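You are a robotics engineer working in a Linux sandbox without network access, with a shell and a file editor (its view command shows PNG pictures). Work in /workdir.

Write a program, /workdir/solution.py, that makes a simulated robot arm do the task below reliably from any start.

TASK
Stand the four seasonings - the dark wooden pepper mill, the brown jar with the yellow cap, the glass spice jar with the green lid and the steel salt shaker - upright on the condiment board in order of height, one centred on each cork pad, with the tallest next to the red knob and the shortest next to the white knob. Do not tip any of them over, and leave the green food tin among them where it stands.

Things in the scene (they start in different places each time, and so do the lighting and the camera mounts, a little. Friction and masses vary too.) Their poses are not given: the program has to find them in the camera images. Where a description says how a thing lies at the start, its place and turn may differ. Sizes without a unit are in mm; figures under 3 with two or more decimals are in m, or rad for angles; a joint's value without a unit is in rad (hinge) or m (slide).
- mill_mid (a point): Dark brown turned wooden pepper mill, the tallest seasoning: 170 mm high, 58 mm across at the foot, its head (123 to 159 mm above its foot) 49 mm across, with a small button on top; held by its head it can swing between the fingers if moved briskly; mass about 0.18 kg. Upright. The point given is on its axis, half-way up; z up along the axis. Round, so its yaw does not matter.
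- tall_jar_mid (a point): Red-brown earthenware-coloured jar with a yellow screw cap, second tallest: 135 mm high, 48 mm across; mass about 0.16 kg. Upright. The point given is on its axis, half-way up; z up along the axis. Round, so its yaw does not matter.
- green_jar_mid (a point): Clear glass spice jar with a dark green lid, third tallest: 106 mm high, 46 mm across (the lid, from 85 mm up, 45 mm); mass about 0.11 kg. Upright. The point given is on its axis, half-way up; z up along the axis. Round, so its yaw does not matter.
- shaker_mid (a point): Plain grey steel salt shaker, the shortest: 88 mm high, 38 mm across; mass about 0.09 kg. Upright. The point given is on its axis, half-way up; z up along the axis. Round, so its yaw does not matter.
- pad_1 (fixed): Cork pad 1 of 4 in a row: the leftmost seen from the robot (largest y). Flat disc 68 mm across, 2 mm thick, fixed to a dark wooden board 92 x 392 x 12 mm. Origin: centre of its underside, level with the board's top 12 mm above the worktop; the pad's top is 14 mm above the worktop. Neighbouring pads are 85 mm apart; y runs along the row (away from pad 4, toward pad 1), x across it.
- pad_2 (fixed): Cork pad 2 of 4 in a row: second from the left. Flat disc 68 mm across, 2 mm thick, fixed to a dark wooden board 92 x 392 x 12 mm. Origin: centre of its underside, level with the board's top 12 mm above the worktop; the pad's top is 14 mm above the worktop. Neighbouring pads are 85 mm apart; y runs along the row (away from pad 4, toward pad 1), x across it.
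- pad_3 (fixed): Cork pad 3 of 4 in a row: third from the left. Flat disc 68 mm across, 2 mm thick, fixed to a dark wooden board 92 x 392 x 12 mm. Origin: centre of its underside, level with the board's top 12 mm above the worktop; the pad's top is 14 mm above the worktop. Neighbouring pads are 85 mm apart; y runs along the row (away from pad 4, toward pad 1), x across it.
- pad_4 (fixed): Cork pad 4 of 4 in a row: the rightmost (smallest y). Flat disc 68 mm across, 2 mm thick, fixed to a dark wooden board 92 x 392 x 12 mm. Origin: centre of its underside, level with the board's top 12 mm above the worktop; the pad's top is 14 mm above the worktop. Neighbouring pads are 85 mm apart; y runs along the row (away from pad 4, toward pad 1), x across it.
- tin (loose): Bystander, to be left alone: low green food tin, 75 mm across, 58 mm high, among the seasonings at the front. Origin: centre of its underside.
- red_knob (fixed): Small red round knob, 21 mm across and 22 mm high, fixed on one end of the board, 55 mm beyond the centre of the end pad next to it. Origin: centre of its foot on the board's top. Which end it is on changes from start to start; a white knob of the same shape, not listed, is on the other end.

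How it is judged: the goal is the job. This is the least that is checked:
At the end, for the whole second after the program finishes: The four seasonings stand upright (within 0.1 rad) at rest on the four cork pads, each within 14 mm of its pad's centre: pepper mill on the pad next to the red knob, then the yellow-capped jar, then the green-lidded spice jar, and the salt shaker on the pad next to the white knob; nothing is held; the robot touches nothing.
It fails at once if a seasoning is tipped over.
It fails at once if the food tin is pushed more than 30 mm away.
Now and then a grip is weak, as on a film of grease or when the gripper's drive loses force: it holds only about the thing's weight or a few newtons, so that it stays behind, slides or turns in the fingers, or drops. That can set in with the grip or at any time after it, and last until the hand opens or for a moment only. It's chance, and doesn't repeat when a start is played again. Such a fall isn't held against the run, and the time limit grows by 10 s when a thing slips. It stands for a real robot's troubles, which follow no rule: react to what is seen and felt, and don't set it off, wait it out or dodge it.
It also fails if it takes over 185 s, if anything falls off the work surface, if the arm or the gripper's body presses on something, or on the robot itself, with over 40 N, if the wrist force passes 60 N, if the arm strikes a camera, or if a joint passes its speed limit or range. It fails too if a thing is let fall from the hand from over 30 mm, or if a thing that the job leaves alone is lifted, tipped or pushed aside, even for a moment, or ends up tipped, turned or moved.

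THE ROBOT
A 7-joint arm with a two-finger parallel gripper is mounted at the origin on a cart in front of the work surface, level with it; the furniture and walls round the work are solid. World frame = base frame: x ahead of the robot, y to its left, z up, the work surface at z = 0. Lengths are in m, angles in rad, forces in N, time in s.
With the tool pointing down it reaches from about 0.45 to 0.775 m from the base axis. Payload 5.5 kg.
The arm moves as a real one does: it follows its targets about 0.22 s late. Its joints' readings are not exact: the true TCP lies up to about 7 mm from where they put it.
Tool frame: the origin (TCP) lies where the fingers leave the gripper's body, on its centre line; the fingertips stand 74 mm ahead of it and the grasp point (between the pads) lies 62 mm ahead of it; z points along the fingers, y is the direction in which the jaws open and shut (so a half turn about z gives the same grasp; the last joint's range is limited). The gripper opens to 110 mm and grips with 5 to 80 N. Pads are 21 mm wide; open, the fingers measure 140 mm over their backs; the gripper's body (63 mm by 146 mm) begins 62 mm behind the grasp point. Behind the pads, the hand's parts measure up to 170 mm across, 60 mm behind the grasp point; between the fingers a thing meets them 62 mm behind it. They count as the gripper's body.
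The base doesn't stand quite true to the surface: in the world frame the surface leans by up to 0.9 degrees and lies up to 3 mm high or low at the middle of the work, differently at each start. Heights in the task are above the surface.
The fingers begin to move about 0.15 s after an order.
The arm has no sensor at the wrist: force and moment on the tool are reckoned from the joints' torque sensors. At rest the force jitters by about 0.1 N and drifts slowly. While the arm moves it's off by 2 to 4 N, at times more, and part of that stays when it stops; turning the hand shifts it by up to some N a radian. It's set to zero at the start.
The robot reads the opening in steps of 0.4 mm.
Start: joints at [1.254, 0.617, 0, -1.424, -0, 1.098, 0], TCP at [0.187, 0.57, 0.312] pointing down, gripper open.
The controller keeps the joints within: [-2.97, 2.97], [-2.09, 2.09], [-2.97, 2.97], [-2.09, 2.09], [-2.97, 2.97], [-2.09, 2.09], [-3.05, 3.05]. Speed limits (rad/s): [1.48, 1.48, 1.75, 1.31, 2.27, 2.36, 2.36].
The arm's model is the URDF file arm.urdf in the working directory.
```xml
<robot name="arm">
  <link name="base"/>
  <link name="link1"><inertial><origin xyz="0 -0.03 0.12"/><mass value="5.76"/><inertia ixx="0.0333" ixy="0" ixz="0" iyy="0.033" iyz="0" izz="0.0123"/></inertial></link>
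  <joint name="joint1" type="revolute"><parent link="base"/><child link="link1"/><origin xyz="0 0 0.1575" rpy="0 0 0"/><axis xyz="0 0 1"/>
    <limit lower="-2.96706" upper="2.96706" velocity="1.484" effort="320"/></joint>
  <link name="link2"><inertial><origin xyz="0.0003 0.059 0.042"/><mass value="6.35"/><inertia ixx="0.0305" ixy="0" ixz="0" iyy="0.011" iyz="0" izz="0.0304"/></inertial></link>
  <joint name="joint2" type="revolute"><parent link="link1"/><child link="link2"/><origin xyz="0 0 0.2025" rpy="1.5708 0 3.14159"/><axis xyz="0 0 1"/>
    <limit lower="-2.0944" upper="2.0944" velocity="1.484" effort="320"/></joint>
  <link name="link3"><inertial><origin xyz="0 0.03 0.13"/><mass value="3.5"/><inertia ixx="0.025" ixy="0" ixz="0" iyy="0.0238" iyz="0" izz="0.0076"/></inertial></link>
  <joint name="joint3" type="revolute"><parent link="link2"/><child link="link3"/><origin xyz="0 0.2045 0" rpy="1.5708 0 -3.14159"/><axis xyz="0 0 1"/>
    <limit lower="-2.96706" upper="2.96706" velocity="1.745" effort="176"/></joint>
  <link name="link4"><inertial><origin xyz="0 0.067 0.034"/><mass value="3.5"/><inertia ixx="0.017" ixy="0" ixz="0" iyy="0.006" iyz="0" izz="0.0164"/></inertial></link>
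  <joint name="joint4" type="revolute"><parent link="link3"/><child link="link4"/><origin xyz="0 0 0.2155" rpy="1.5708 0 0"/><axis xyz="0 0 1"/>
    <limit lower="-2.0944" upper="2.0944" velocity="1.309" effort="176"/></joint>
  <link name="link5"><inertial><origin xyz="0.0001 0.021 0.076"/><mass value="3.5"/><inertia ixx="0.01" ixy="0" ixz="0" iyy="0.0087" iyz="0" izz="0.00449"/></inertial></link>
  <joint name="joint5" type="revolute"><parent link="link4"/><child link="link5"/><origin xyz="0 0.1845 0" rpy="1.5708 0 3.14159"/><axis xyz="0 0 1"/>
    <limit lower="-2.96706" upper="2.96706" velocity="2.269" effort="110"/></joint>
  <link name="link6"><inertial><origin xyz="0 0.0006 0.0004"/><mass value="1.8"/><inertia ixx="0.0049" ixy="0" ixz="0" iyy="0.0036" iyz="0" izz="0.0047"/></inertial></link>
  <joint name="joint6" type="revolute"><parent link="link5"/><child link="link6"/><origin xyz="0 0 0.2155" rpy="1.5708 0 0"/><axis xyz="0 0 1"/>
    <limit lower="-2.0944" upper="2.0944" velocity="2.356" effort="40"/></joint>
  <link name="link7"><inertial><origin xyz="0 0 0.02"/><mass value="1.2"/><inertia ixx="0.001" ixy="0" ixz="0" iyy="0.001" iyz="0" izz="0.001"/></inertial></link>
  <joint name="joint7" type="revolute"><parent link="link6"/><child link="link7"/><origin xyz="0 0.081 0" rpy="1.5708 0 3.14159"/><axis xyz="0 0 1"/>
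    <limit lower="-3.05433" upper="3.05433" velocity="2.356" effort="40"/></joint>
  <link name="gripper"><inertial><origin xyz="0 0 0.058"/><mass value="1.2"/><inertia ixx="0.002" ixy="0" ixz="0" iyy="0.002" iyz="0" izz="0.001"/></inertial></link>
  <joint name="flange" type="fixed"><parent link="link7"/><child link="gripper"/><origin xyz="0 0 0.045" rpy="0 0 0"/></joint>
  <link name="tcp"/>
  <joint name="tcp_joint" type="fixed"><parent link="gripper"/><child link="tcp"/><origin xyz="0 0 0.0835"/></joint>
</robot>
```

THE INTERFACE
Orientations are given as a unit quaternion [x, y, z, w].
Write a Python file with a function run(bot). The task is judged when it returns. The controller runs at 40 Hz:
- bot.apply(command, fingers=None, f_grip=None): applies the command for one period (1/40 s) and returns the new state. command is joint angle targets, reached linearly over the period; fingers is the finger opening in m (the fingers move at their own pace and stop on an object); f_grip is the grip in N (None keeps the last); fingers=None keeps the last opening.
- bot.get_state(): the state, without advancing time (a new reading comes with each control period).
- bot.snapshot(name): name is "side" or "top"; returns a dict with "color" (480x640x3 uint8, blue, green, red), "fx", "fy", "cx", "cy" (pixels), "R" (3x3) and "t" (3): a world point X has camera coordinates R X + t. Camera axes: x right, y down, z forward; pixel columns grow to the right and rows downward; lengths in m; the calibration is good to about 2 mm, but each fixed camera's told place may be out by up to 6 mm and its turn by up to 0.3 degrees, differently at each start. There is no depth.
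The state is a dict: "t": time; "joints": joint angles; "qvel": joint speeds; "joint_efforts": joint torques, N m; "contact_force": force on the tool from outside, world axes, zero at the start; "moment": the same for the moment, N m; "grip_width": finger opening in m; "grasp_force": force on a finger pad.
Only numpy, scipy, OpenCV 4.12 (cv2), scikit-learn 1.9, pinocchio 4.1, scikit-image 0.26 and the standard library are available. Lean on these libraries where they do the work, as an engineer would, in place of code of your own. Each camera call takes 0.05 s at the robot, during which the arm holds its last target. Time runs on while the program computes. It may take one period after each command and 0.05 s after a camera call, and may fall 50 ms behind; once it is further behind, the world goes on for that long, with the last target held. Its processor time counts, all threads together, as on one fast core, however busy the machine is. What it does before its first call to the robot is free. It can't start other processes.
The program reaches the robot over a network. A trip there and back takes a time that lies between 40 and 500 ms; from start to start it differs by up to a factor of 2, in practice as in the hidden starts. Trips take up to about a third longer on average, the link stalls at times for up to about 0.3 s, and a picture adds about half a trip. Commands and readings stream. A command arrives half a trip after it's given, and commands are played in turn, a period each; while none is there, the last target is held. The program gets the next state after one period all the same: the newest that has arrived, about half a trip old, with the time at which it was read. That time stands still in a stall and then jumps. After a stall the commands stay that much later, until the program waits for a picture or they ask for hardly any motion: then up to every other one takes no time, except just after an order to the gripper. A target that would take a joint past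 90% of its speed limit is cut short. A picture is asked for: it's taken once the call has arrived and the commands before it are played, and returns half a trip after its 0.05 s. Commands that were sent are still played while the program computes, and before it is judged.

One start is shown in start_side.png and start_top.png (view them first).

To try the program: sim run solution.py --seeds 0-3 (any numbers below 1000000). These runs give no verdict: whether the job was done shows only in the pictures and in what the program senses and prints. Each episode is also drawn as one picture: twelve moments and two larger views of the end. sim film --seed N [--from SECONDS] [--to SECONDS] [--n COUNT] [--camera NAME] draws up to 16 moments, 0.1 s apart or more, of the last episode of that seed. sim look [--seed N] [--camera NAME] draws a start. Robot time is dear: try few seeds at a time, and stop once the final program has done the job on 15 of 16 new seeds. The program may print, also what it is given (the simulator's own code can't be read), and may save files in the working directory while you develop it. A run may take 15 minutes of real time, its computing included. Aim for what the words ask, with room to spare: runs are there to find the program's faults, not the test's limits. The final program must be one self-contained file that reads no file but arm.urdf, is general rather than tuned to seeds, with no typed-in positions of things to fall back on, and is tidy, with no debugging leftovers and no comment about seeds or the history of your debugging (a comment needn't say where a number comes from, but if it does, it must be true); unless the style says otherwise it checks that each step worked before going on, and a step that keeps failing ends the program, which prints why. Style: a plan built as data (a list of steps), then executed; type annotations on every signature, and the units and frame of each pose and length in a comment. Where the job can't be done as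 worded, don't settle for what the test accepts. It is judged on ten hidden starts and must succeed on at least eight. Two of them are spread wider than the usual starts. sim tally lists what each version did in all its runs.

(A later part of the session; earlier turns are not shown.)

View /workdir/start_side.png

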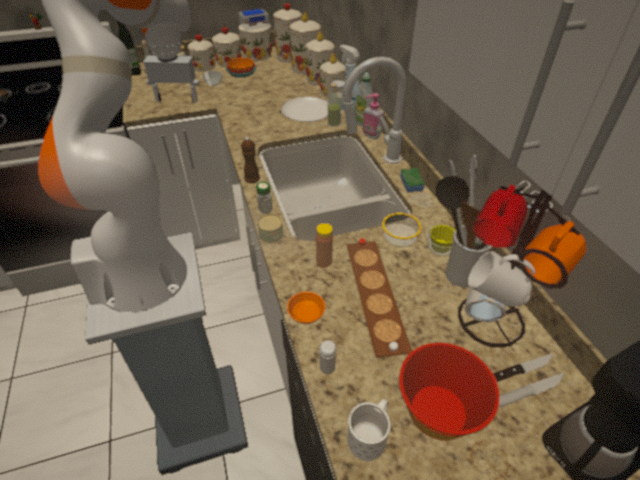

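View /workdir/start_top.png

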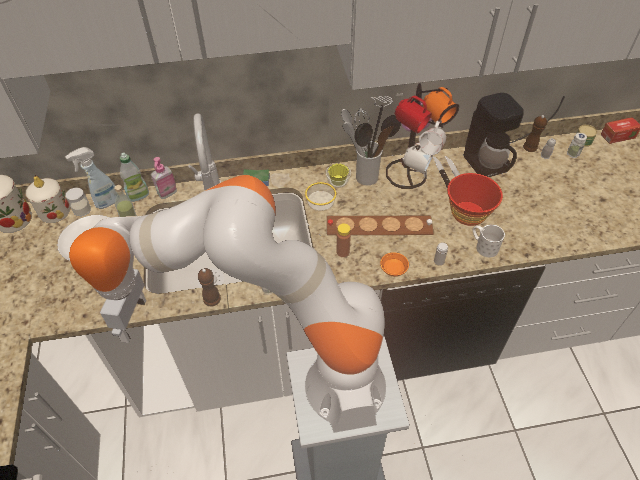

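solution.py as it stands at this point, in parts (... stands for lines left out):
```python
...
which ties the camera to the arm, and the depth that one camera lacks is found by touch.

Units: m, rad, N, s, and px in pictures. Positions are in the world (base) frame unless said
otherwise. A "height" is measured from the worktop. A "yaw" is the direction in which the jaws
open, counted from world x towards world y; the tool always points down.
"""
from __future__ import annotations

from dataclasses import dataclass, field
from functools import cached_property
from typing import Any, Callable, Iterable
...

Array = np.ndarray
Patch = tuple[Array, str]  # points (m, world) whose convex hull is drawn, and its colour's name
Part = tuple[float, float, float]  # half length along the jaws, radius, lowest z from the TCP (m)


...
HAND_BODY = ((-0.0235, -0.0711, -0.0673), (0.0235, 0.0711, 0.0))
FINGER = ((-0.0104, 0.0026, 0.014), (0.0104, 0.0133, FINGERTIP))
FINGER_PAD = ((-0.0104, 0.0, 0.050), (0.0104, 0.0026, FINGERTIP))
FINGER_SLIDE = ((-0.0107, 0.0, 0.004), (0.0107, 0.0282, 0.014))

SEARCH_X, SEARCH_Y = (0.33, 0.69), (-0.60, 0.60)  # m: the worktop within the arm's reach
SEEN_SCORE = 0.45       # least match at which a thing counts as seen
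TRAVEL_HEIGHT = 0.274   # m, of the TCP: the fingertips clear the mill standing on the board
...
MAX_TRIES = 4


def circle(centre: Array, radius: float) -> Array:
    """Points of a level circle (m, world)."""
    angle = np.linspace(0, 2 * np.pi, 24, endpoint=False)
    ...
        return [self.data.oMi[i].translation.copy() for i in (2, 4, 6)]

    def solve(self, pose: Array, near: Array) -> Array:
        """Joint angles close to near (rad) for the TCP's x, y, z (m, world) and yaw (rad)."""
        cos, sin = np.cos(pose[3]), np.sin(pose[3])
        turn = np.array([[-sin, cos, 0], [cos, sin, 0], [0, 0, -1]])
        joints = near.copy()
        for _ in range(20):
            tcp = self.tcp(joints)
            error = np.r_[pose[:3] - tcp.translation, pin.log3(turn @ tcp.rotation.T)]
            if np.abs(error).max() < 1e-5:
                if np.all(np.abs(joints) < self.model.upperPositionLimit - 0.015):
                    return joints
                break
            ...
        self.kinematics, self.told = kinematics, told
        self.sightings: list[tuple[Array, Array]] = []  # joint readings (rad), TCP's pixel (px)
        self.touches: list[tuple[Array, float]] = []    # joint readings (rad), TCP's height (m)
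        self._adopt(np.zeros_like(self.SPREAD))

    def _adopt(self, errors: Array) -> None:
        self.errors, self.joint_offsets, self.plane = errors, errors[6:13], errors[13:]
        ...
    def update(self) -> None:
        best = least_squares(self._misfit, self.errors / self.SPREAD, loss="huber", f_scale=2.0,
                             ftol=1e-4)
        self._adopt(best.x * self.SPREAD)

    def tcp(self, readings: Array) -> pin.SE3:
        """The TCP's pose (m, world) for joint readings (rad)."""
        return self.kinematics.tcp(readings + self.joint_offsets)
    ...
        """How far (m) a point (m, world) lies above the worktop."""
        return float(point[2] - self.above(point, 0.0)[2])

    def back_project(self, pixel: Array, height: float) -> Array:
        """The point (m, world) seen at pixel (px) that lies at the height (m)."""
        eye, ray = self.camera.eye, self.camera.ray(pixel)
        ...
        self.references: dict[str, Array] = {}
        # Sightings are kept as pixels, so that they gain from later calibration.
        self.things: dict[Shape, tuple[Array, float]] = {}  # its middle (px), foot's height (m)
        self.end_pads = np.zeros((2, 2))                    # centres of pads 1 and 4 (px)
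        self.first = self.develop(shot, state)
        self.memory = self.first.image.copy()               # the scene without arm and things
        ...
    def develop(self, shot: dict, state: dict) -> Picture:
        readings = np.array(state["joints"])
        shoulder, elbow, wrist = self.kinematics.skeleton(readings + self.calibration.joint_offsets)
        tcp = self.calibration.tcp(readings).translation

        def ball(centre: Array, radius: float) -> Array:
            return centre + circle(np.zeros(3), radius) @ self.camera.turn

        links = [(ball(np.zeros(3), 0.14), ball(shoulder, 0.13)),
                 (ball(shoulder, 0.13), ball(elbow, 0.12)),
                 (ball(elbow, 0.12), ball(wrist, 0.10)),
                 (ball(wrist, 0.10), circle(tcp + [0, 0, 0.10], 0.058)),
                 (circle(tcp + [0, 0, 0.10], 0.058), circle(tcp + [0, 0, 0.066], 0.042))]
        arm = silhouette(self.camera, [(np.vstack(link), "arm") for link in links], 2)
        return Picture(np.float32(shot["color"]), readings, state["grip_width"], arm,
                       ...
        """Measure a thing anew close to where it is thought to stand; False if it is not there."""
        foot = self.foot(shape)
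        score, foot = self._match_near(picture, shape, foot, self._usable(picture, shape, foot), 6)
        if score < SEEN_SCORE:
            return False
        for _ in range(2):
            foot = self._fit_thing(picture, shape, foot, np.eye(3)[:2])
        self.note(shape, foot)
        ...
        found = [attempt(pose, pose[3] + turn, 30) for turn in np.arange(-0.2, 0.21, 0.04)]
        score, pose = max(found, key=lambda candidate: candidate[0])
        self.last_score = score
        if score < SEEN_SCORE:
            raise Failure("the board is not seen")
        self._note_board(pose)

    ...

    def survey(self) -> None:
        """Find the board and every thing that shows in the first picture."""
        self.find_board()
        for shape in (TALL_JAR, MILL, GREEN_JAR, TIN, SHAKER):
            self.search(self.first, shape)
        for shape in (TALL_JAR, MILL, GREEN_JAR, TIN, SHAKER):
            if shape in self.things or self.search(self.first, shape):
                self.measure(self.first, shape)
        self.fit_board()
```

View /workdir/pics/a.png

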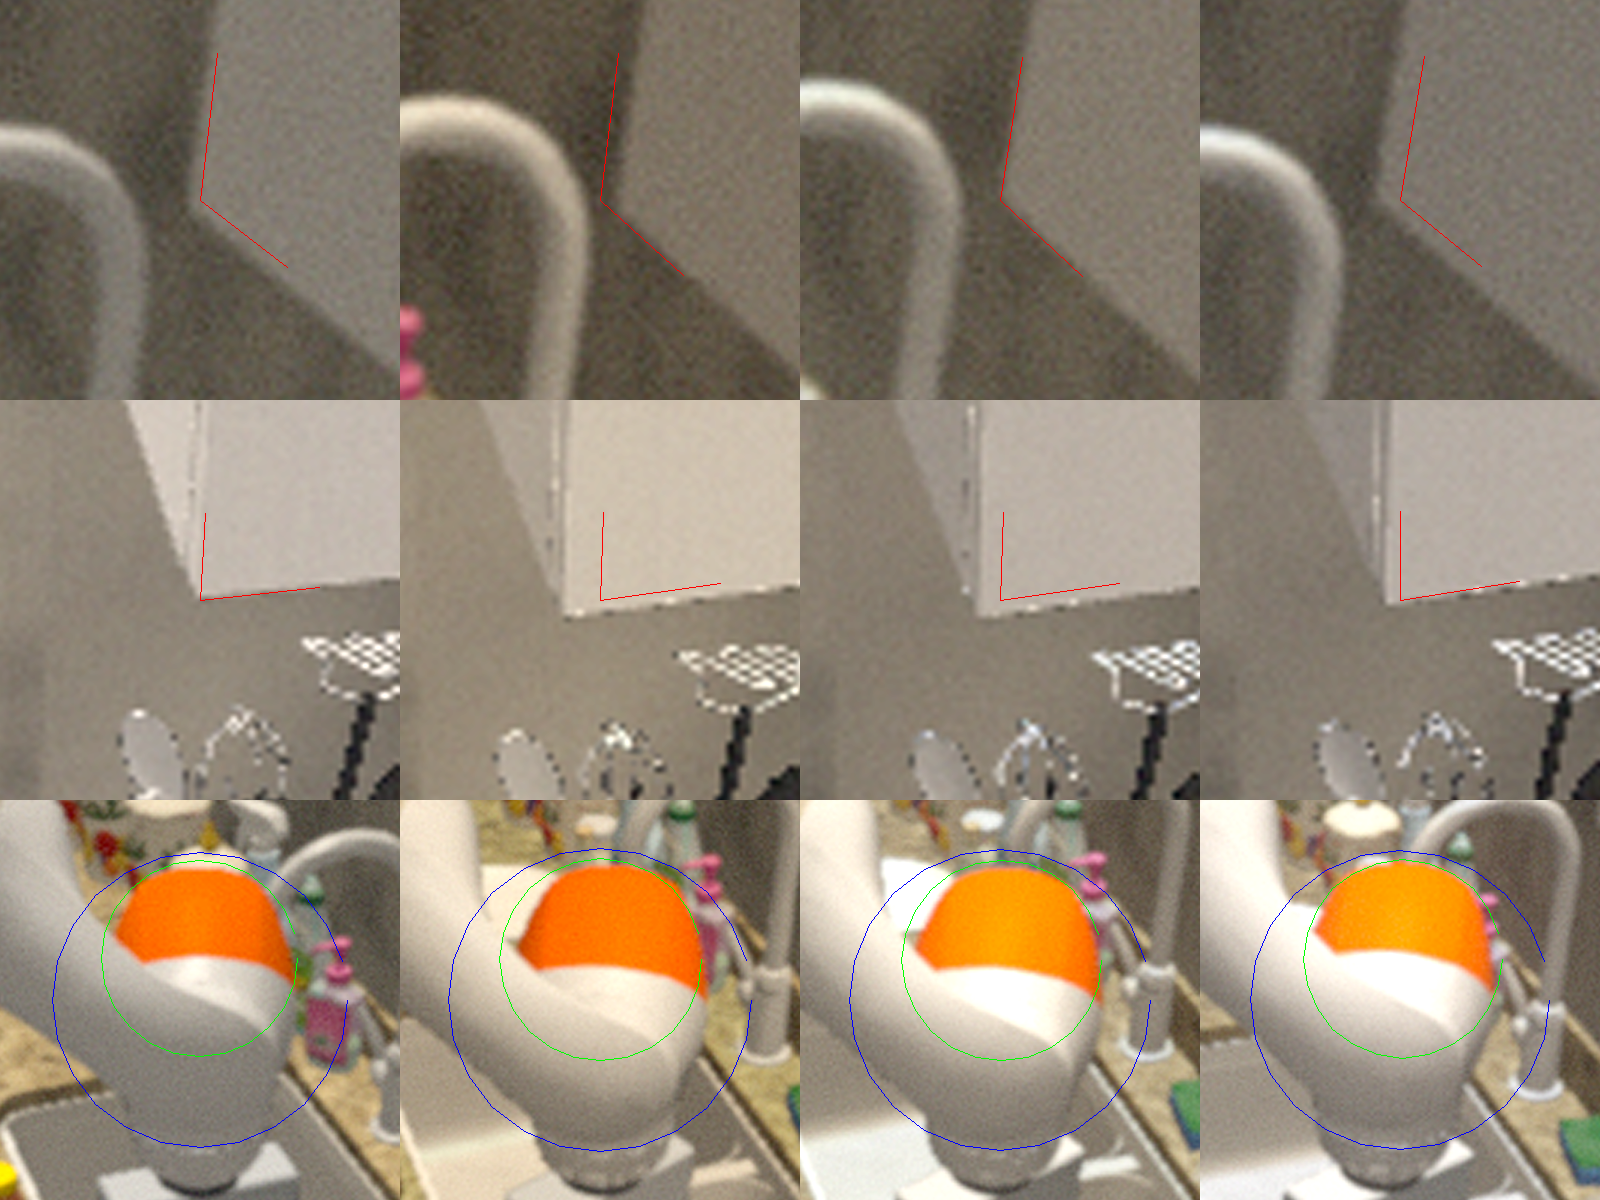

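```bash
cd /workdir; python - <<'E'
s=open('solution.py').read()
s=s.replace("Part = tuple[float, float, float]  # half length along the jaws, radius, lowest z from the TCP (m)","Part = tuple[float, float, float]  # m: half length along the jaws, radius, z from the grasp point")
s=s.replace('''otherwise. A "height" is measured from the worktop. A "yaw" is the direction in which the jaws
open, counted from world x towards world y; the tool always points down.''','''otherwise. A "height" is measured from the worktop. A hand "pose" is the grasp point's x, y, z
and the yaw: the direction in which the jaws open, counted from world x towards world y.''')
a=s.index('SEARCH_X, SEARCH_Y');b=s.index('def circle')
s=s[:a]+'''WRIST_TO_GRASP = 0.2715  # m

# The workspace (m, world).
SEARCH_X, SEARCH_Y = (0.33, 0.69), (-0.60, 0.60)
INNER_REACH = 0.425                    # from the base axis, with the tool pointing down
CUPBOARD_X, CUPBOARD_Z = 0.585, 0.178  # a grasp point beyond both has the wrist near the cupboard

SEEN_SCORE, CLEAR_SCORE = 0.48, 0.72   # least match of a thing that is seen, and seen clearly
TRAVEL_HEIGHT = 0.215    # m, of the grasp point: the fingertips clear the mill on its pad
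CARRY_HEIGHT = 0.075     # m, of a carried thing's foot: clears the tin and low crockery
MARGIN = 0.016           # m kept between the hand or its load and other things
JAW_GAP = 0.017          # m between each open finger and the thing
PLACE_TOLERANCE = 0.008  # m from a pad's centre
TRAVEL_SPEED, CARRY_SPEED, LIFT_SPEED = 0.45, 0.22, 0.14  # m/s, at most
FEEL_SPEED = 0.006       # m/s
GRIP_FORCE, TOUCH_FORCE = 40.0, 4.0  # N
PERIOD = 1 / 40          # s
MAX_TRIES = 4


'''+s[b:]
s=s.replace("FINGER_SLIDE = ((-0.0107, 0.0, 0.004), (0.0107, 0.0282, 0.014))\n\n","FINGER_SLIDE = ((-0.0107, 0.0, 0.004), (0.0107, 0.0282, 0.014))\n")
a=s.index('        """Joint angles close to near');b=s.index('        joints = near.copy()')
s=s[:a]+'''        """Joint angles close to near (rad) for a hand pose (m, rad, world).

        The tool points down, but leans where the wrist would be too near the base or the cupboard.
        """
        reach = np.linalg.norm(pose[:2])
        wrist = pose[:2] / reach * np.clip(INNER_REACH - reach, 0, 0.03)
        wrist[0] -= max(pose[0] - CUPBOARD_X, 0) * np.clip((pose[2] - CUPBOARD_Z) / 0.03, 0, 1)
        cos, sin = np.cos(pose[3]), np.sin(pose[3])
        turn = (pin.exp3(np.array([-wrist[1], wrist[0], 0]) / WRIST_TO_GRASP)
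                @ np.array([[-sin, cos, 0], [cos, sin, 0], [0, 0, -1]]))
        place = pose[:3] - GRASP_POINT * turn[:, 2]
'''+s[b:]
s=s.replace("np.r_[pose[:3] - tcp.translation,","np.r_[place - tcp.translation,").replace("upperPositionLimit - 0.015","upperPositionLimit - 0.008")
s=s.replace('''        tcp = self.calibration.tcp(readings).translation

        def ball''','''        tcp = self.calibration.tcp(readings)
        flange = circle(tcp.act(np.array([0, 0, -0.066])), 0.042)
        collar = circle(tcp.act(np.array([0, 0, -0.100])), 0.058)

        def ball''').replace('''                 (ball(wrist, 0.10), circle(tcp + [0, 0, 0.10], 0.058)),
                 (circle(tcp + [0, 0, 0.10], 0.058), circle(tcp + [0, 0, 0.066], 0.042))]''','''                 (ball(wrist, 0.10), collar), (collar, flange)]''')
s=s.replace('''        self.end_pads = np.zeros((2, 2)) ''','''        self.scores: dict[Shape, float] = {}                # how well it last matched
        self.end_pads = np.zeros((2, 2)) ''')
s=s.replace('''        if score < SEEN_SCORE:
            return False
        for _ in range(2):''','''        self.scores[shape] = score
        if score < SEEN_SCORE:
            return False
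        for _ in range(2):''')
s=s.replace('''        self.find_board()
        for shape in (TALL''','''        self.find_board()
        outline = silhouette(self.camera, board_patches(self.board()), 6)
        beside = grow(outline, 14) & ~outline
        self.references["up"] = np.median(log_colour(self.first.image[beside]), axis=0)
        self.first = replace(self.first, _likeness={})
        for shape in (TALL''').replace("import dataclass, field","import dataclass, field, replace")
s+='''
    def firm_ground(self, points: Array) -> Array:
        """How much (0 to 1) of the ground round points (m, world) is bare worktop or board."""
        firm = self.first.likeness("worktop").copy()
        firm[silhouette(self.camera, board_patches(self.board()), 2) | self.first_cover] = 1
        if TIN in self.things:
            firm[silhouette(self.camera, round_patches(TIN, self.foot(TIN)))] = 0
        pixels = self.camera.project(points).astype(np.float32)
        return cv2.remap(cv2.blur(firm, (13, 9)), pixels, None, cv2.INTER_LINEAR)


# ------------------------------------------------------------------------------------------ motion

def outside_inner_reach(path: Array) -> Array:
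    """Paths of poses (m, rad, world), bent round the base where they pass too close to it."""
    reach = np.linalg.norm(path[..., :2], axis=-1, keepdims=True)
    least = np.minimum(INNER_REACH, np.minimum(reach[..., :1, :], reach[..., -1:, :]))
    return np.concatenate([path[..., :2] * np.maximum(1, least / reach), path[..., 2:]], axis=-1)


class Arm:
    """Streams commands to the robot and watches the grip."""

    def __init__(self, bot: Any, calibration: Calibration) -> None:
        self.bot, self.calibration, self.kinematics = bot, calibration, calibration.kinematics
        self.state = bot.get_state()
        self.target = np.array(self.state["joints"])  # rad, as the joints read
        self.opening = self.state["grip_width"]       # m, as last ordered
        self.held_width: float | None = None          # m, while a thing is held

    def _tick(self) -> None:
        self.state = self.bot.apply(self.target, fingers=self.opening, f_grip=GRIP_FORCE)

    def _pose_at(self, readings: Array) -> Array:
        tcp = self.calibration.tcp(readings)
        return np.r_[tcp.act(np.array([0, 0, GRASP_POINT])),
                     np.arctan2(tcp.rotation[1, 1], tcp.rotation[0, 1])]

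    @property
    def pose(self) -> Array:
        """The hand pose (m, rad, world) last ordered."""
        return self._pose_at(self.target)

    def _readings_for(self, pose: Array, near: Array) -> Array:
        offsets = self.calibration.joint_offsets
        return self.kinematics.solve(pose, near + offsets) - offsets

    def holding(self) -> bool:
        return self.held_width is not None and self.state["grip_width"] > self.held_width - 0.015

    def follow(self, path: Array, speed: float) -> None:
        """Move smoothly along poses (m, rad, world) that start at the present one; speed in m/s.

        If the thing held gets lost, the hand brakes on the path and Failure is raised.
        """
        joints = [self.target]
        for pose in path:
            joints.append(self._readings_for(pose, joints[-1]))
        joints = np.array(joints[1:])
        joints += np.linspace(1, 0, len(path))[:, None] * (self.target - joints[0])
        times = np.maximum(
            np.linalg.norm(np.diff(path[:, :3], axis=0), axis=1) / speed,
            (np.abs(np.diff(joints, axis=0)) / (0.6 * self.kinematics.model.velocityLimit)).max(1))
        along = np.r_[0, np.cumsum(times + 1e-6)]  # s, at full speed
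        ramp = 0.5                                 # s from rest to full speed
        done, rate, end = 0.0, 0.0, along[-1]
        while done < end:
            if self.held_width is not None and not self.holding():
                end = min(end, done + rate ** 2 * ramp / 2)
            rate = min(rate + PERIOD / ramp, 1.0, np.sqrt(2 * (end - done) / ramp))
            done = min(done + rate * PERIOD, end)
            self.target = np.array([np.interp(done, along, column) for column in joints.T])
            self._tick()
        if self.held_width is not None and not self.holding():
            raise Failure("it slipped out of the fingers")

    def move(self, pose: Array, speed: float) -> None:
        """Move straight to a pose (m, rad, world), as far as the base allows; speed in m/s."""
        start = self.pose
        count = 3 + int(np.linalg.norm(pose - start) / 0.01)
        self.follow(outside_inner_reach(np.linspace(start, pose, count)), speed)

    def move_to_z(self, z: float, speed: float = LIFT_SPEED) -> None:
        """Move the grasp point up or down to z (m, world); speed in m/s."""
        pose = self.pose
        pose[2] = z
        self.move(pose, speed)

    def settle(self, tolerance: float = 0.0012) -> None:
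        """Wait until every joint is within tolerance (rad) of its target."""
        for _ in range(round(3 / PERIOD)):
            self._tick()
            if np.abs(self.state["joints"] - self.target).max() < tolerance:
                return
        raise Failure("the arm does not reach its target")

    def feel_down(self, lowest: float) -> Array | None:
        """Creep down until something is felt, or to z = lowest (m, world).

        Returns the joint readings (rad) at the touch, where the hand then rests, or None.
        """
        self.settle(0.004)
        pose, forces = self.pose, []
        while True:
            z = self._pose_at(self.state["joints"])[2]
            forces.append(self.state["contact_force"][2])
            if forces[-1] - np.median(forces[-30:]) > TOUCH_FORCE:
                self.target = np.array(self.state["joints"])
                self._tick()
                return self.target
            if z < lowest:
                return None
            if len(forces) > 20 / PERIOD:
                raise Failure("the hand does not get down")
            # The target never leads the last reading by much, which bounds the force in a stall.
            pose[2] = min(pose[2], max(pose[2] - FEEL_SPEED * PERIOD, z - 0.0025))
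            self.target = self._readings_for(pose, self.target)
            self._tick()

    def set_opening(self, width: float) -> None:
        """Order an opening (m), which the fingers take up during the next moves."""
        self.opening, self.held_width = width, None

    def await_opening(self) -> None:
        for _ in range(round(3 / PERIOD)):
            if abs(self.state["grip_width"] - self.opening) < 0.002:
                return
            self._tick()
        raise Failure("the fingers do not reach their opening")

    def grip(self, width: float) -> None:
        """Close gently on a thing of the given width (m)."""
        while self.opening > width - 0.004:
            self.opening -= 0.045 * PERIOD
            self._tick()
        self.opening = 0.0
        widths = []
        for _ in range(round(2 / PERIOD)):
            self._tick()
            widths.append(self.state["grip_width"])
            firm = self.state["grasp_force"] > 0.6 * GRIP_FORCE
            if firm and len(widths) > 8 and np.ptp(widths[-8:]) < 0.0005:
                break
        else:
            raise Failure(f"the grip is weak ({self.state['grasp_force']:.0f} N)")
        if abs(widths[-1] - width) > 0.006:
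            raise Failure(f"the fingers closed to {widths[-1]:.3f} m, not {width:.3f} m")
        self.held_width = widths[-1]


# ---------------------------------------------------------------------------------- finding a way

def hand_parts(width: float) -> list[Part]:
    """The fingers and the body of the hand, open by width (m)."""
    return [(width / 2 + 0.005, 0.013, GRASP_POINT - FINGERTIP),
            (max(0.055, width / 2), 0.034, GRASP_POINT)]


def gap(poses: Array, part: Part, shape: Shape, foot: Array) -> Array:
    """The level distance (m) from a part of the hand at poses to a thing at foot (m, world)."""
    jaws = np.stack([np.cos(poses[..., 3]), np.sin(poses[..., 3])], axis=-1)
    offset = foot[:2] - poses[..., :2]
    nearest = np.clip((offset * jaws).sum(-1, keepdims=True), -part[0], part[0]) * jaws
    return np.linalg.norm(offset - nearest, axis=-1) - part[1] - shape.radius


def roomiest_pose(point: Array, width: float, others: dict[Shape, Array], liked: float) -> Array:
    """The pose at point (m, world) that gives the hand, open by width (m), room among the others.

    Of the yaws with room to spare, the one closest to liked (rad) is taken.
    """
    yaws = liked + np.linspace(-np.pi / 2, np.pi / 2, 37)
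    yaws = yaws[np.abs(np.arctan2(point[1], point[0]) - np.pi / 2 - yaws) < 2.9]  # joint 7's range
    poses = np.c_[np.tile(point, (len(yaws), 1)), yaws]
    room = np.full(len(yaws), 1.5 * MARGIN)
    for shape, foot in others.items():
        for part in hand_parts(width):
            if point[2] + part[2] < foot[2] + shape.height + MARGIN / 2:
                room = np.minimum(room, gap(poses, part, shape, foot))
    best = np.argmax(room - 0.004 * np.abs(yaws - liked))
    if room[best] < 0.004:
        raise Failure("there is no room for the hand")
    return poses[best]


def carry_path(start: Array, goal: Array, shape: Shape, vision: Vision) -> Array:
    """Poses (m, rad, world) that take a held thing from above start to above goal.

    The path is a level curve, low and over firm ground as far as can be, so that a thing that
    slips has the best chance to land on its foot.
    """
    u = np.linspace(0, 1, 80)[:, None]
    bends = np.array([[x, y] for x in np.arange(0.15, 0.70, 0.03)
                      for y in np.arange(SEARCH_Y[0], SEARCH_Y[1], 0.04)])
    paths = np.tile((1 - u) * start + u * goal, (len(bends), 1, 1))
    paths[..., :2] = (1 - u) ** 2 * start[:2] + 2 * u * (1 - u) * bends[:, None] + u ** 2 * goal[:2]
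    paths = outside_inner_reach(paths)

    ground = vision.calibration.above((start + goal) / 2, 0.0)[2]
    needed = np.full(paths.shape[:2], -np.inf)
    for other, foot in vision.feet(but=shape).items():
        for part in hand_parts(shape.grip_width) + [(0.0, shape.radius, -shape.grip_z)]:
            over = foot[2] + other.height + MARGIN - part[2]
            needed = np.maximum(needed, np.where(gap(paths, part, other, foot) < MARGIN, over, 0))
    level = np.maximum(needed.max(1), ground + CARRY_HEIGHT + shape.grip_z)
    ceiling = CUPBOARD_Z + 3 * np.maximum(CUPBOARD_X - paths[..., 0], 0)
    paths[..., 2] = np.minimum(level[:, None], ceiling)

    steps = np.linalg.norm(np.diff(paths[..., :2], axis=1), axis=-1)
    firm = vision.firm_ground(paths[:, 1:, :3] * [1, 1, 0] + [0, 0, ground])
    low, high = np.minimum(start, goal)[:2] - [0.15, 0.03], np.maximum(start, goal)[:2] + 0.03
    allowed = (np.all(needed <= ceiling, axis=1)
               & np.all((paths[..., :2] > low) & (paths[..., :2] < high), axis=(1, 2)))
    if not allowed.any():
        raise Failure("there is no free way to the pad")
    cost = (steps * (1 + 3 * (1 - firm))).sum(1) + 10 * level
    return paths[np.argmin(np.where(allowed, cost, np.inf))]


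# ------------------------------------------------------------------------------------------ the job

@dataclass(frozen=True)
class Step:
    """One entry of the plan: a method of Job, and the seasoning it is applied to."""
    action: Callable[[Job, Shape], None]
    shape: Shape
    back: int = 0  # how many entries to go back by when it fails


class Job:
    """The actions that the plan is made of. Each raises Failure if it did not work."""

    def __init__(self, bot: Any, kinematics: Kinematics) -> None:
        self.bot = bot
        self.vision = Vision(kinematics, bot.snapshot("side"), bot.get_state())
        self.calibration = self.vision.calibration
        self.arm = Arm(bot, self.calibration)
        self.lookout = self.arm.pose  # the start pose, in which the arm hides none of the work
        self.vision.survey()
        pads = range(4) if self.vision.red_knob_at_pad_1() else range(3, -1, -1)
        self.pad_of = dict(zip(SEASONINGS, pads))
        self.hang = 0.0  # m from the grasp point down to the foot of the thing held

    def _look(self) -> Picture:
        self.arm.settle()
        shot = self.bot.snapshot("side")
        return self.vision.develop(shot, self.bot.get_state())

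    def _rise(self) -> None:
        self.arm.move_to_z(self.calibration.above(self.arm.pose, TRAVEL_HEIGHT)[2])

    def _pose_for(self, shape: Shape, foot: Array, z: float, width: float) -> Array:
        """A pose (m, rad, world) z (m) above foot (m, world) for the hand open by width (m)."""
        return roomiest_pose(foot + [0, 0, z], width, self.vision.feet(but=shape),
                             self.vision.board()[3])

    def _travel(self, pose: Array) -> None:
        """Take the empty hand to travel height above a pose (m, rad, world)."""
        self.arm.move(np.r_[self.calibration.above(pose, TRAVEL_HEIGHT), pose[3]], TRAVEL_SPEED)

    def _hover(self, shape: Shape, z: float, width: float) -> Array:
        """Bring the hand, open by width (m), above a thing and measure the two in one picture.

        Returns the pose (m, rad, world) z (m) above the thing's foot.
        """
        if shape not in self.vision.things:
            self.arm.move(self.lookout, TRAVEL_SPEED)
            picture = self._look()
            if not (self.vision.search(picture, shape) and self.vision.measure(picture, shape)):
                raise Failure("it is nowhere to be seen standing")
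            self.vision.remember(picture)
        self.arm.set_opening(width)
        self._travel(self._pose_for(shape, self.vision.foot(shape), z, width))
        self.arm.await_opening()
        self._measure(shape)
        return self._pose_for(shape, self.vision.foot(shape), z, width)

    def _measure(self, shape: Shape) -> None:
        picture = self._look()
        self.vision.sight_hand(picture)
        if not self.vision.measure(picture, shape):
            del self.vision.things[shape]
            raise Failure("it does not stand where it should")
        self.vision.remember(picture)

    def _held_foot(self) -> Array:
        """Where (m, world) the foot of the thing held should be."""
        return self.arm.pose[:3] - [0, 0, self.hang]

    def _put_down(self, ground: float, clearance: float) -> Array | None:
        """Lower the thing held to z = ground (m, world), feeling for the last clearance (m).

        Returns the joint readings (rad) at the touch, or None if none was felt.
        """
        self.arm.move_to_z(min(self.arm.pose[2], ground + self.hang + clearance))
        touch = self.arm.feel_down(ground + self.hang - 0.012)
        self.arm.settle()
        return touch

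    def _let_go(self) -> None:
        self.arm.set_opening(min(self.arm.state["grip_width"] + 2 * JAW_GAP, 0.11))
        self.arm.await_opening()

    def _miss(self, shape: Shape) -> float:
        """How far (m) a thing stands from the centre of its pad."""
        offset = self.vision.foot(shape) - self.vision.pad(self.pad_of[shape])
        return float(np.linalg.norm(offset[:2]))

    def sound(self, shape: Shape) -> None:
        """Touch a lid with the fingertips, which tells how high the worktop lies beneath it."""
        z = shape.height + FINGERTIP - GRASP_POINT
        pose = self._hover(shape, z, 0.008)
        doubt = 0.003 + 3 * self.calibration.height_doubt(pose)
        self.arm.move(np.r_[pose[:2], self.arm.pose[2], pose[3]], TRAVEL_SPEED)
        self.arm.move_to_z(pose[2] + doubt)
        touch = self.arm.feel_down(pose[2] - doubt)
        if touch is None:
            raise Failure("its lid is not felt")
        self._rise()
        self.calibration.touches.append((touch, self.vision.things[shape][1] + z + GRASP_POINT))
        self.calibration.update()

    def pick(self, shape: Shape) -> None:
        """Grasp a seasoning, lift it and see that it has come along."""
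        pose = self._hover(shape, shape.grip_z, shape.grip_width + 2 * JAW_GAP)
        self.arm.move(np.r_[pose[:2], self.arm.pose[2], pose[3]], TRAVEL_SPEED)
        self.arm.move(pose, LIFT_SPEED)
        self.arm.settle(0.002)
        self.hang = shape.grip_z
        self.arm.grip(shape.grip_width)
        self.arm.move_to_z(pose[2] + 0.03)
        slide = self.vision.slide(self._look(), shape, self._held_foot())
        if slide > 0.006:
            self.hang += slide
            raise Failure(f"it slid {slide:.3f} m in the fingers")

    def carry(self, shape: Shape) -> None:
        """Bring the seasoning held above its pad."""
        goal = self._pose_for(shape, self.vision.pad(self.pad_of[shape]), self.hang,
                              shape.grip_width + 2 * JAW_GAP)
        path = carry_path(self.arm.pose, goal, shape, self.vision)
        self.arm.move(path[0], LIFT_SPEED)
        del self.vision.things[shape]
        self.arm.follow(path, CARRY_SPEED)

    def place(self, shape: Shape) -> None:
        """Stand the seasoning held on its pad, let go, and see that it stands centred."""
        picture = self._look()
        slide = self.vision.slide(picture, shape, self._held_foot())
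        pad = self.vision.pad(self.pad_of[shape])
        doubt = 0.003 + 3 * self.calibration.height_doubt(pad)
        touch = self._put_down(pad[2], doubt + max(slide, 0.0))
        self._let_go()
        self.vision.note(shape, self.calibration.above(self.arm.pose, PAD_TOP))
        self._rise()
        if touch is not None and abs(slide) < 0.004:
            self.calibration.touches.append((touch, PAD_TOP + self.hang + GRASP_POINT))
        self._measure(shape)
        print(f"{shape.name}: {1000 * self._miss(shape):.1f} mm from its pad's centre")
        if self._miss(shape) > PLACE_TOLERANCE:
            raise Failure("it stands off centre")

    def recover(self) -> None:
        """After a failure: put down what is held, open the fingers and get clear."""
        if self.arm.holding():
            pose = self.arm.pose
            self._put_down(self.calibration.above(pose, self.vision.level(pose))[2], 0.02)
        self._let_go()
        self._rise()

    def misplaced(self) -> list[Shape]:
        """Step back and look: the seasonings that do not stand centred on their pads."""
        self.arm.move(self.lookout, TRAVEL_SPEED)
        picture = self._look()
        for shape in SEASONINGS:
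            if not self.vision.measure(picture, shape):
                del self.vision.things[shape]
        return [shape for shape in SEASONINGS
                if shape not in self.vision.things or self._miss(shape) > PLACE_TOLERANCE]


def moves(shape: Shape) -> list[Step]:
    return [Step(Job.pick, shape), Step(Job.carry, shape, back=1), Step(Job.place, shape, back=2)]


def make_plan(vision: Vision) -> list[Step]:
    """Sound the lids in plain view, then move the seasonings, the nearest to the camera first.

    That order uncovers any that is hidden, and clears the way for the far ones.
    """
    distance = {shape: np.linalg.norm(foot - vision.camera.eye)
                for shape, foot in vision.feet().items()}
    order = sorted(SEASONINGS, key=lambda shape: distance.get(shape, np.inf))
    early = [shape for shape in reversed(order) if shape.flat_top and shape in distance
             and vision.scores[shape] > CLEAR_SCORE]
    plan = [Step(Job.sound, shape) for shape in early]
    for shape in order:
        if shape.flat_top and shape not in early:
            plan.append(Step(Job.sound, shape))
        plan += moves(shape)
    return plan


def execute(job: Job, plan: list[Step]) -> None:
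    """Carry the plan out, going back over a step that fails, up to MAX_TRIES times a seasoning."""
    index, failures = 0, Counter()
    while index < len(plan):
        step = plan[index]
        try:
            step.action(job, step.shape)
            index += 1
        except Failure as failure:
            reason = f"{step.action.__name__} {step.shape.name}: {failure}"
            print(f"at {job.arm.state['t']:.0f} s, {reason}")
            job.recover()
            failures[step.shape] += 1
            if failures[step.shape] == MAX_TRIES:
                raise Failure(f"{MAX_TRIES} failures, the last in {reason}") from failure
            index -= step.back


def run(bot: Any) -> None:
    cv2.setNumThreads(1)
    try:
        job = Job(bot, Kinematics())
        plan = make_plan(job.vision)
        for _ in range(MAX_TRIES):
            execute(job, plan)
            plan = [step for shape in job.misplaced() for step in moves(shape)]
            if not plan:
                print("Done: the four seasonings are seen standing on their pads.")
                return
        raise Failure("the seasonings do not stay on their pads")
    except Failure as failure:
        print(f"Stopped: {failure}")
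'''
s=s.replace("from dataclasses","from collections import Counter\nfrom dataclasses")
s=s.replace('''        self.fit_board()
''','''        self.fit_board()
        self.first_cover = self.covered(self.first, border=2)
''')
s=s.replace('''        self._adopt(best.x * self.SPREAD)
''','''        self._adopt(best.x * self.SPREAD)
        self.covariance = np.linalg.inv(best.jac.T @ best.jac)
''').replace('''        self._adopt(np.zeros_like(self.SPREAD))
''','''        self.covariance = np.eye(len(self.SPREAD))      # of the errors, in units of SPREAD
        self._adopt(np.zeros_like(self.SPREAD))
''').replace('''    def back_project(''','''    def height_doubt(self, point: Array, readings: Array) -> float:
        """The standard deviation (m) of the hand's height over point (m, world); readings in rad."""
        model, data, frame = self.kinematics.model, self.kinematics.data, self.kinematics.frame
        lift = pin.computeFrameJacobian(model, data, readings, frame, pin.LOCAL_WORLD_ALIGNED)[2]
        slope = np.r_[np.zeros(6), lift, -1, self.MIDDLE - point[:2]] * self.SPREAD
        return float(np.sqrt(slope @ self.covariance @ slope))

    def back_project(''').replace("height_doubt(pose)","height_doubt(pose, self.arm.target)").replace("height_doubt(pad)","height_doubt(pad, self.arm.target)")
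open('solution.py','w').write(s)
E
cat > dev.py <<'E'
import sys,time,pickle,traceback,numpy as np
sys.path.insert(0,'.')
import types
S=types.ModuleType('solution'); sys.modules['solution']=S; exec(compile(open('solution.py').read(),'solution.py','exec'),S.__dict__)
class W:
    def __init__(s,b): s.b=b; s.log=[]; s.shots=[]; s.ev=[]
    def apply(s,c,fingers=None,f_grip=None):
        st=s.b.apply(c,fingers=fingers,f_grip=f_grip); s.log.append((np.array(c),fingers,st)); return st
    def get_state(s): return s.b.get_state()
    def snapshot(s,n):
        d=s.b.snapshot(n); s.shots.append(dict(side=d,s=s.b.get_state())); return d
def run(bot):
    w=W(bot); T=lambda: bot.get_state()['t']; J=[]
    def wrap(cls,name,fmt):
        f=getattr(cls,name)
        def g(self,*a,**k):
            t=T(); i=len(w.log)
            if cls is S.Job and not J: J.append(self)
            r=f(self,*a,**k); w.ev.append((name,i,len(w.log)))
            print('%5.1f +%.1f %s %s'%(t,T()-t,name,fmt(self,a,r))); return r
        g.__name__=name; setattr(cls,name,g)
    for n in ('sound','pick','carry','place'): wrap(S.Job,n,lambda s,a,r:a[0].name)
    wrap(S.Arm,'feel_down',lambda s,a,r:'none' if r is None else 'above lowest %.4f'%(s._pose_at(r)[2]-a[0]))
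    wrap(S.Arm,'grip',lambda s,a,r:'%.4f %.1fN'%(s.held_width,s.state['grasp_force']))
    wrap(S.Vision,'slide',lambda s,a,r:'%.4f'%r)
    wrap(S.Vision,'measure',lambda s,a,r:'%s %.2f %s'%(a[1].name[:5],s.scores[a[1]],s.foot(a[1]).round(4)))
    try: S.run(w)
    except Exception: traceback.print_exc(file=sys.stdout)
    top=bot.snapshot('top')
    c=J[0].calibration if J else None
    if c: print('misfit',c._misfit(c.errors/c.SPREAD).round(1).tolist())
    name='data/r%s.pkl'%abs(int(w.shots[0]['side']['t'][0]*1e6)); print(name)
    pickle.dump(dict(log=w.log,shots=w.shots,ev=w.ev,top=top,sight=c and c.sightings,touch=c and c.touches),open(name,'wb'))
E
time sim run dev.py --seeds 0
```

```text
seed 0: ran (91.08 s, 5.68 s of it while the program computed)
  peaks (forces smoothed over 0.04 s; joint_speed as a share of its limit): {'wrist_N': 38.92, 'joint_speed': 0.6}
  printed:
      2.1 +0.1 measure yello 0.91 [0.3847 0.2421 0.    ]
      2.2 +0.1 measure peppe 0.87 [ 0.4175 -0.3856 -0.    ]
      2.2 +0.1 measure green 0.90 [ 0.4856 -0.0463  0.    ]
      2.3 +0.1 measure food  0.85 [0.3899 0.062  0.    ]
      2.4 +0.1 measure salt  0.68 [0.3803 0.3577 0.    ]
      5.8 +0.1 measure yello 0.91 [ 0.3881  0.2424 -0.    ]
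      6.8 +1.8 feel_down above lowest 0.0234
      2.8 +6.7 sound yellow-capped jar
     11.5 +0.2 measure green 0.90 [ 0.4875 -0.0523  0.0043]
     12.9 +2.2 feel_down above lowest 0.0095
      9.4 +6.8 sound green-lidded jar
     18.3 +0.0 measure peppe 0.87 [ 0.4204 -0.3882  0.0018]
     19.9 +1.2 grip 0.0472 40.0N
     22.6 +0.1 slide 0.0005
     16.2 +6.4 pick pepper mill
     22.7 +1.8 carry pepper mill
     25.5 +0.1 slide 0.0022
     26.4 +2.7 feel_down above lowest 0.0130
     31.4 +0.1 measure peppe 0.56 [ 0.5388 -0.418   0.0149]
    pepper mill: 0.9 mm from its pad's centre
     24.5 +7.0 place pepper mill
     34.0 +0.1 measure green 0.90 [ 0.4875 -0.0525  0.0036]
     36.2 +1.2 grip 0.0454 40.0N
     38.6 +0.1 slide -0.0008
     31.5 +7.2 pick green-lidded jar
     38.7 +2.2 carry green-lidded jar
     41.7 +0.1 slide -0.0012
     42.6 +1.4 feel_down above lowest 0.0124
     46.8 +0.1 measure green 0.90 [ 0.5665 -0.2482  0.0158]
    green-lidded jar: 2.6 mm from its pad's centre
     40.9 +6.0 place green-lidded jar
     49.4 +0.1 measure yello 0.90 [0.3863 0.2297 0.0058]
     51.4 +1.2 grip 0.0472 40.0N
     53.9 +0.1 slide -0.0040
     46.9 +7.1 pick yellow-capped jar
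     54.0 +4.0 carry yellow-capped jar
     58.7 +0.1 slide -0.0025
     59.7 +1.2 feel_down above lowest 0.0124
     63.4 +0.1 measure yello 0.74 [ 0.5532 -0.3296  0.0152]
    yellow-capped jar: 5.0 mm from its pad's centre
     58.0 +5.5 place yellow-capped jar
     66.6 +0.1 measure salt  0.87 [0.3817 0.343  0.0065]
     68.0 +1.4 feel_down above lowest 0.0061
     63.5 +7.0 sound salt shaker
     71.3 +0.1 measure salt  0.87 [0.3813 0.3422 0.0066]
     73.4 +1.3 grip 0.0372 40.0N
     76.1 +0.1 slide 0.0000
     70.6 +5.6 pick salt shaker
     76.1 +3.7 carry salt shaker
     80.8 +0.1 slide -0.0019
     81.7 +1.3 feel_down above lowest 0.0125
     85.6 +0.1 measure salt  0.89 [ 0.5812 -0.1639  0.016 ]
    salt shaker: 3.0 mm from its pad's centre
     79.8 +5.9 place salt shaker
     89.2 +0.1 measure peppe 0.62 [ 0.5391 -0.418   0.0137]
     89.3 +0.1 measure yello 0.74 [ 0.5532 -0.3295  0.0144]
     89.4 +0.1 measure green 0.90 [ 0.5666 -0.2485  0.0152]
     89.5 +0.1 measure salt  0.88 [ 0.5812 -0.164   0.016 ]
    Done: the four seasonings are seen standing on their pads.
    misfit [0.4, -0.7, 1.1, 0.2, -0.3, 0.3, -0.2, 1.9, 0.0, -0.6, -0.0, 0.0, 0.0, 1.1, 0.0, 1.1, 0.0, 0.7, -0.7, 0.1, -0.3, 0.6, -0.3, -0.2, 0.4, -0.1, -0.5, -0.4, 0.1, 0.1, 0.7, -0.1, -0.2, -0.1, 0.1, -0.2, 0.7, -0.5, -0.2, -0.9, -0.1, -0.2, 0.4, 0.6, 0.5]
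    data/r472130.pkl
seed 0 drawn, picture: /workdir/pics/film_10_0.png
1 run

real	1m18.224s
user	0m0.022s
sys	0m0.011s
```

View /workdir/pics/film_10_0.png

```bash
cd /workdir; cat > feel.py <<'E'
import sys,pickle,numpy as np,solution as S
k=S.Kinematics()
for f in sys.argv[1:]:
  r=pickle.load(open(f,'rb'));L=r['log']
  for n,a,b in r['ev']:
    if n!='feel_down': continue
    z0=k.tcp(L[b-1][2]['joints']).translation[2]
    print('F',' '.join('%.1f'%L[i][2]['contact_force'][2] for i in range(a,b-8,3)))
    print(' F',' '.join('%5.1f'%L[i][2]['contact_force'][2] for i in range(b-8,b+22)))
    print(' z',' '.join('%5.1f'%(1000*(k.tcp(L[i][2]['joints']).translation[2]-z0)) for i in range(b-8,b+22)))
    print(' c',' '.join('%5.1f'%(1000*(k.tcp(L[i][0]).translation[2]-z0)) for i in range(b-8,b+22)))
E
python feel.py data/r472130.pkl
```

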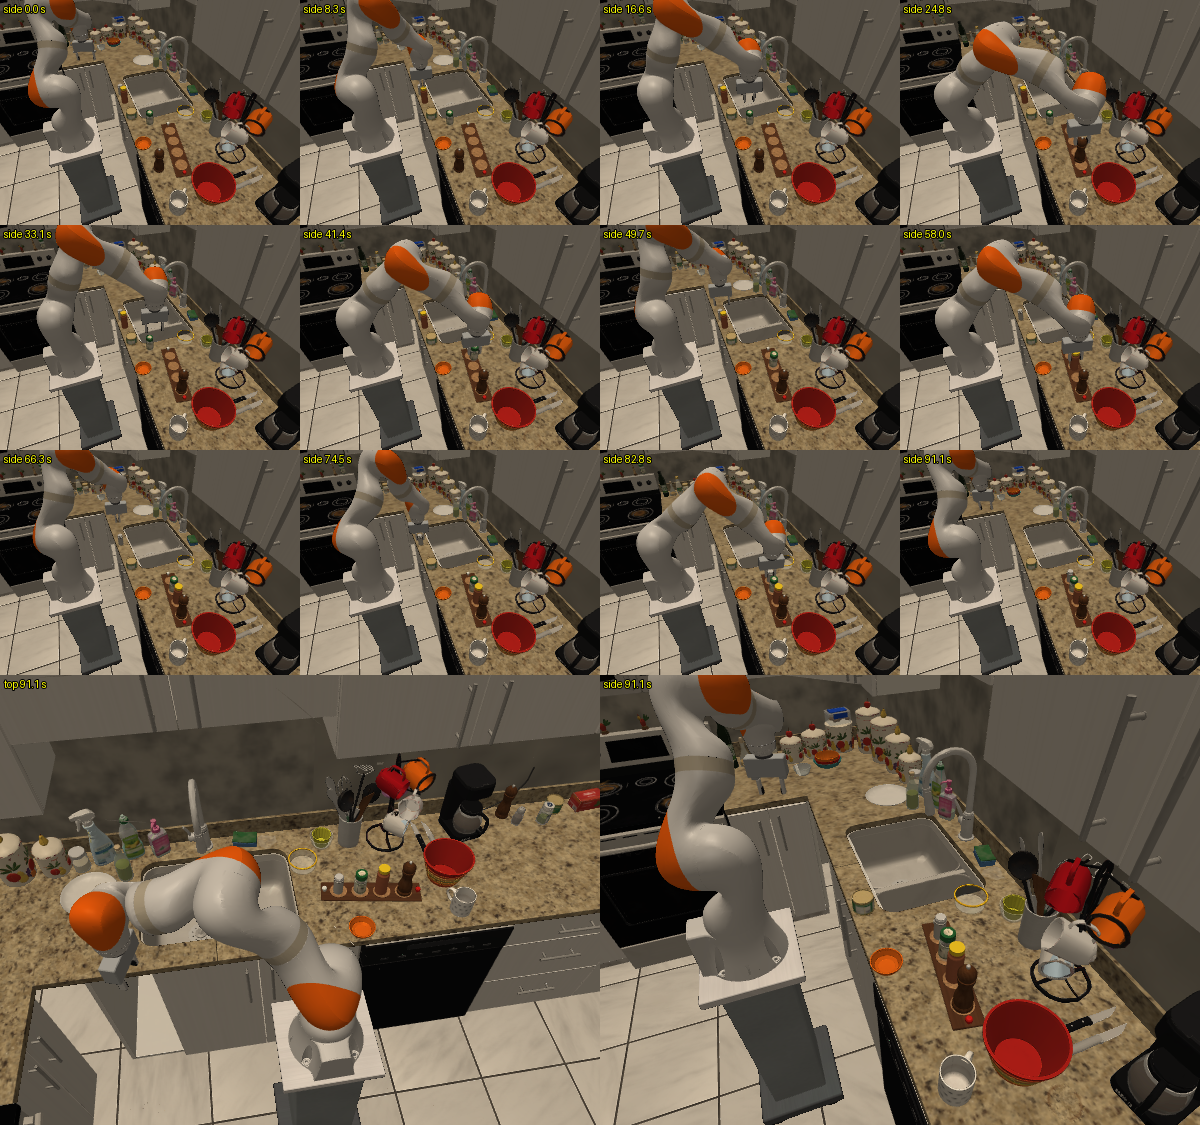

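```text
F -0.3 0.0 1.0 -1.1 0.3 0.9 0.3 0.2 0.4 0.1 0.5 0.1 0.0 -0.5 0.2 -0.1 0.6 0.5 0.8 1.2 1.6 1.6
 F   1.6   1.5   1.6   1.6   1.5   3.2  10.8  15.0  19.8  24.9  30.6  36.0  36.4  31.2  24.9  17.7   9.2   3.6   0.2  -0.7  -0.9  -0.5  -0.9  -1.2  -1.6  -2.3  -3.2  -2.3  -3.4  -2.4
 z   0.9   0.8   0.6   0.5   0.4   0.2   0.1   0.0  -0.0  -0.1  -0.1  -0.1  -0.1  -0.1  -0.1  -0.0   0.1   0.1   0.3   0.7   1.0   1.6   2.3   3.1   4.4   5.6   6.5   8.4  10.1  10.7
 c  -0.9  -1.0  -1.2  -1.3  -1.5  -1.6  -1.8   0.1   0.2   0.6   1.1   1.8   2.7   3.7   5.0   6.4   7.9   9.7  11.6  13.7  16.0  18.4  21.1  23.9  26.8  30.0  33.2  36.3  39.1  41.8
F 0.5 0.4 0.3 0.6 1.1 0.4 0.7 1.0 0.8 0.8 0.6 0.6 0.2 1.0 1.0 1.4 1.1 0.8 1.4 1.1 1.0 0.9 1.4 0.7 -0.0 -0.2 0.5 0.7
 F   0.2   0.3   0.1   0.5   0.5   1.0  11.8  15.8  19.8  28.1  36.6  42.9  43.2  37.1  32.7  21.7  11.2   1.1  -0.4  -1.0  -1.3  -1.2  -1.2  -2.0  -2.7  -2.6  -3.0  -2.8  -3.1  -3.8
 z   0.9   0.7   0.6   0.4   0.3   0.2   0.0   0.0  -0.0  -0.1  -0.1  -0.1  -0.1  -0.1  -0.1   0.0   0.1   0.2   0.3   0.7   1.2   1.8   2.5   3.4   4.4   5.6   7.0   7.4  10.1  11.9
 c  -0.9  -1.1  -1.2  -1.4  -1.5  -1.7  -1.8   0.0   0.2   0.6   1.1   1.8   2.7   3.7   4.9   6.3   7.9   9.7  11.6  13.7  16.0  18.4  21.1  23.9  26.8  30.0  33.3  36.8  40.3  43.8
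F -1.1 -1.8 -2.5 -3.6 -3.1 -2.4 -2.4 -2.4 -2.4 -2.4 -2.4 -2.2 -2.8 -2.7 -1.9 -1.6 -1.9 -2.4 -2.3 -2.3 -1.9 -1.8 -1.7 -1.7 -2.2 -1.8 -1.4 -1.5 -1.5 -1.5 -1.5 -2.0 -1.8 -1.9
 F  -1.7  -1.6  -1.7  -0.2   1.0   1.6   4.4   6.4   8.5  10.5  12.8  14.8  16.6  18.3  22.4  25.2  27.5  26.3  21.3  18.6  15.4  13.2   0.5   0.3   0.1   0.3   0.2  -0.1  -0.3  -0.3
 z   0.3   0.3   0.2   0.1   0.1   0.1   0.1   0.0   0.0  -0.1  -0.1  -0.1  -0.1  -0.2  -0.2  -0.3  -0.3  -0.3  -0.2  -0.2  -0.1  -0.1  -0.1  -0.3  -0.4  -0.3  -0.3  -0.3  -0.2  -0.2
 c  -1.3  -1.5  -1.6  -1.8  -1.9  -2.1  -2.2   0.1   0.1   0.1   0.1   0.1   0.1   0.1   0.1   0.1   0.1   0.1   0.1   0.1   0.1   0.1   0.1   0.1   0.1   0.1   0.1   0.1   0.1   0.1
F -1.8 -1.0 0.5 -0.7 -0.7 -0.2 0.1 -0.2 0.1 -0.2 -0.6 -0.4 -0.3 -0.1 -0.2 -0.2
 F  -0.3  -0.6  -0.6  -0.6  -0.6  -0.6  13.3  15.5  19.1  21.1  23.1  24.3  27.1  29.0  31.6  34.4  36.7  33.2  29.1  25.5  21.7   7.4  -0.4  -0.2  -0.3  -0.2  -0.1  -0.2  -0.1   0.1
 z   0.7   0.6   0.6   0.6   0.6   0.6   0.0   0.0  -0.0  -0.1  -0.1  -0.1  -0.1  -0.1  -0.2  -0.2  -0.2  -0.2  -0.2  -0.1  -0.1  -0.1  -0.1  -0.3  -0.3  -0.3  -0.3  -0.2  -0.2  -0.1
 c  -1.0  -1.2  -1.3  -1.5  -1.6  -1.8  -1.9   0.0   0.0   0.0   0.0   0.0   0.0   0.0   0.0   0.0   0.0   0.0   0.0   0.0   0.0   0.0   0.0   0.0   0.0   0.0   0.0   0.0   0.0   0.2
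F -1.8 -1.3 -0.9 -1.7 -1.7 -2.1 -1.5 -0.9 -1.2 -1.7 -1.8 -1.6 -1.1 -0.7
 F  -1.2  -1.2  -0.8  -1.1  -0.8  -0.7   6.0   8.7  11.9  16.0  19.4  21.5  22.8  21.1  18.5  15.7  14.9  12.3   1.0   0.3   0.4   0.7   0.6   0.8   0.9   0.9   0.8   0.7   0.8   0.6
 z   0.9   0.8   0.6   0.5   0.3   0.2   0.0   0.0  -0.0  -0.1  -0.1  -0.2  -0.2  -0.2  -0.1  -0.1  -0.1  -0.1  -0.0  -0.1  -0.2  -0.2  -0.2  -0.2  -0.1  -0.1  -0.1  -0.1  -0.0  -0.0
 c  -0.9  -1.0  -1.2  -1.3  -1.5  -1.6  -1.8   0.0   0.0   0.0   0.0   0.0   0.0   0.0   0.0   0.0   0.0   0.0   0.0   0.0   0.0   0.0   0.0   0.0   0.0   0.0   0.2   0.5   1.1   1.8
F 0.0 0.3 0.0 0.7 0.4 -0.1 -0.0 0.1 0.5 0.4 0.3 0.2 0.3 0.4 0.3 0.2
 F   0.0   0.1   0.1   0.1   0.2   1.5  11.6  16.8  22.0  23.9  30.0  39.2  39.2  33.3  29.2  18.7   9.0  -0.0  -1.5  -1.9  -2.7  -2.0  -2.3  -2.3  -2.9  -3.3  -2.7  -2.3  -1.8  -1.4
 z   0.9   0.7   0.6   0.5   0.4   0.1   0.0   0.0  -0.0  -0.0  -0.1  -0.1  -0.1  -0.1  -0.0   0.0   0.1   0.2   0.4   0.6   1.2   1.7   2.2   3.4   4.1   5.2   6.9   8.4  10.1  11.9
 c  -0.9  -1.1  -1.2  -1.4  -1.5  -1.7  -1.8   0.0   0.2   0.6   1.1   1.8   2.7   3.7   4.9   6.3   7.9   9.7  11.6  13.7  16.0  18.4  21.1  23.9  26.8  30.0  33.3  36.8  40.3  43.8
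F -0.5 0.6 0.6 0.8 0.6 0.1 0.5 0.6 1.0 0.6 0.7 1.4 1.5 1.4 0.7
 F   1.0   0.7   1.1   1.0   0.7   0.3   7.0  12.2  15.9  20.3  24.4  28.3  29.0  25.8  22.6  20.1  18.1  15.0   5.2   1.0   1.0   1.4   1.3   1.1   1.1   1.0   1.1   1.1   1.2   1.2
 z   1.0   0.9   0.7   0.5   0.4   0.2   0.1   0.0  -0.0  -0.1  -0.1  -0.1  -0.2  -0.1  -0.1  -0.1  -0.1  -0.0  -0.0  -0.1  -0.1  -0.1  -0.1  -0.1  -0.1  -0.1  -0.0  -0.0  -0.0  -0.0
 c  -0.8  -1.0  -1.1  -1.3  -1.4  -1.6  -1.7   0.1   0.1   0.1   0.1   0.1   0.1   0.1   0.1   0.1   0.1   0.1   0.1   0.1   0.1   0.1   0.1   0.1   0.1   0.1   0.2   0.6   1.1   1.8
```

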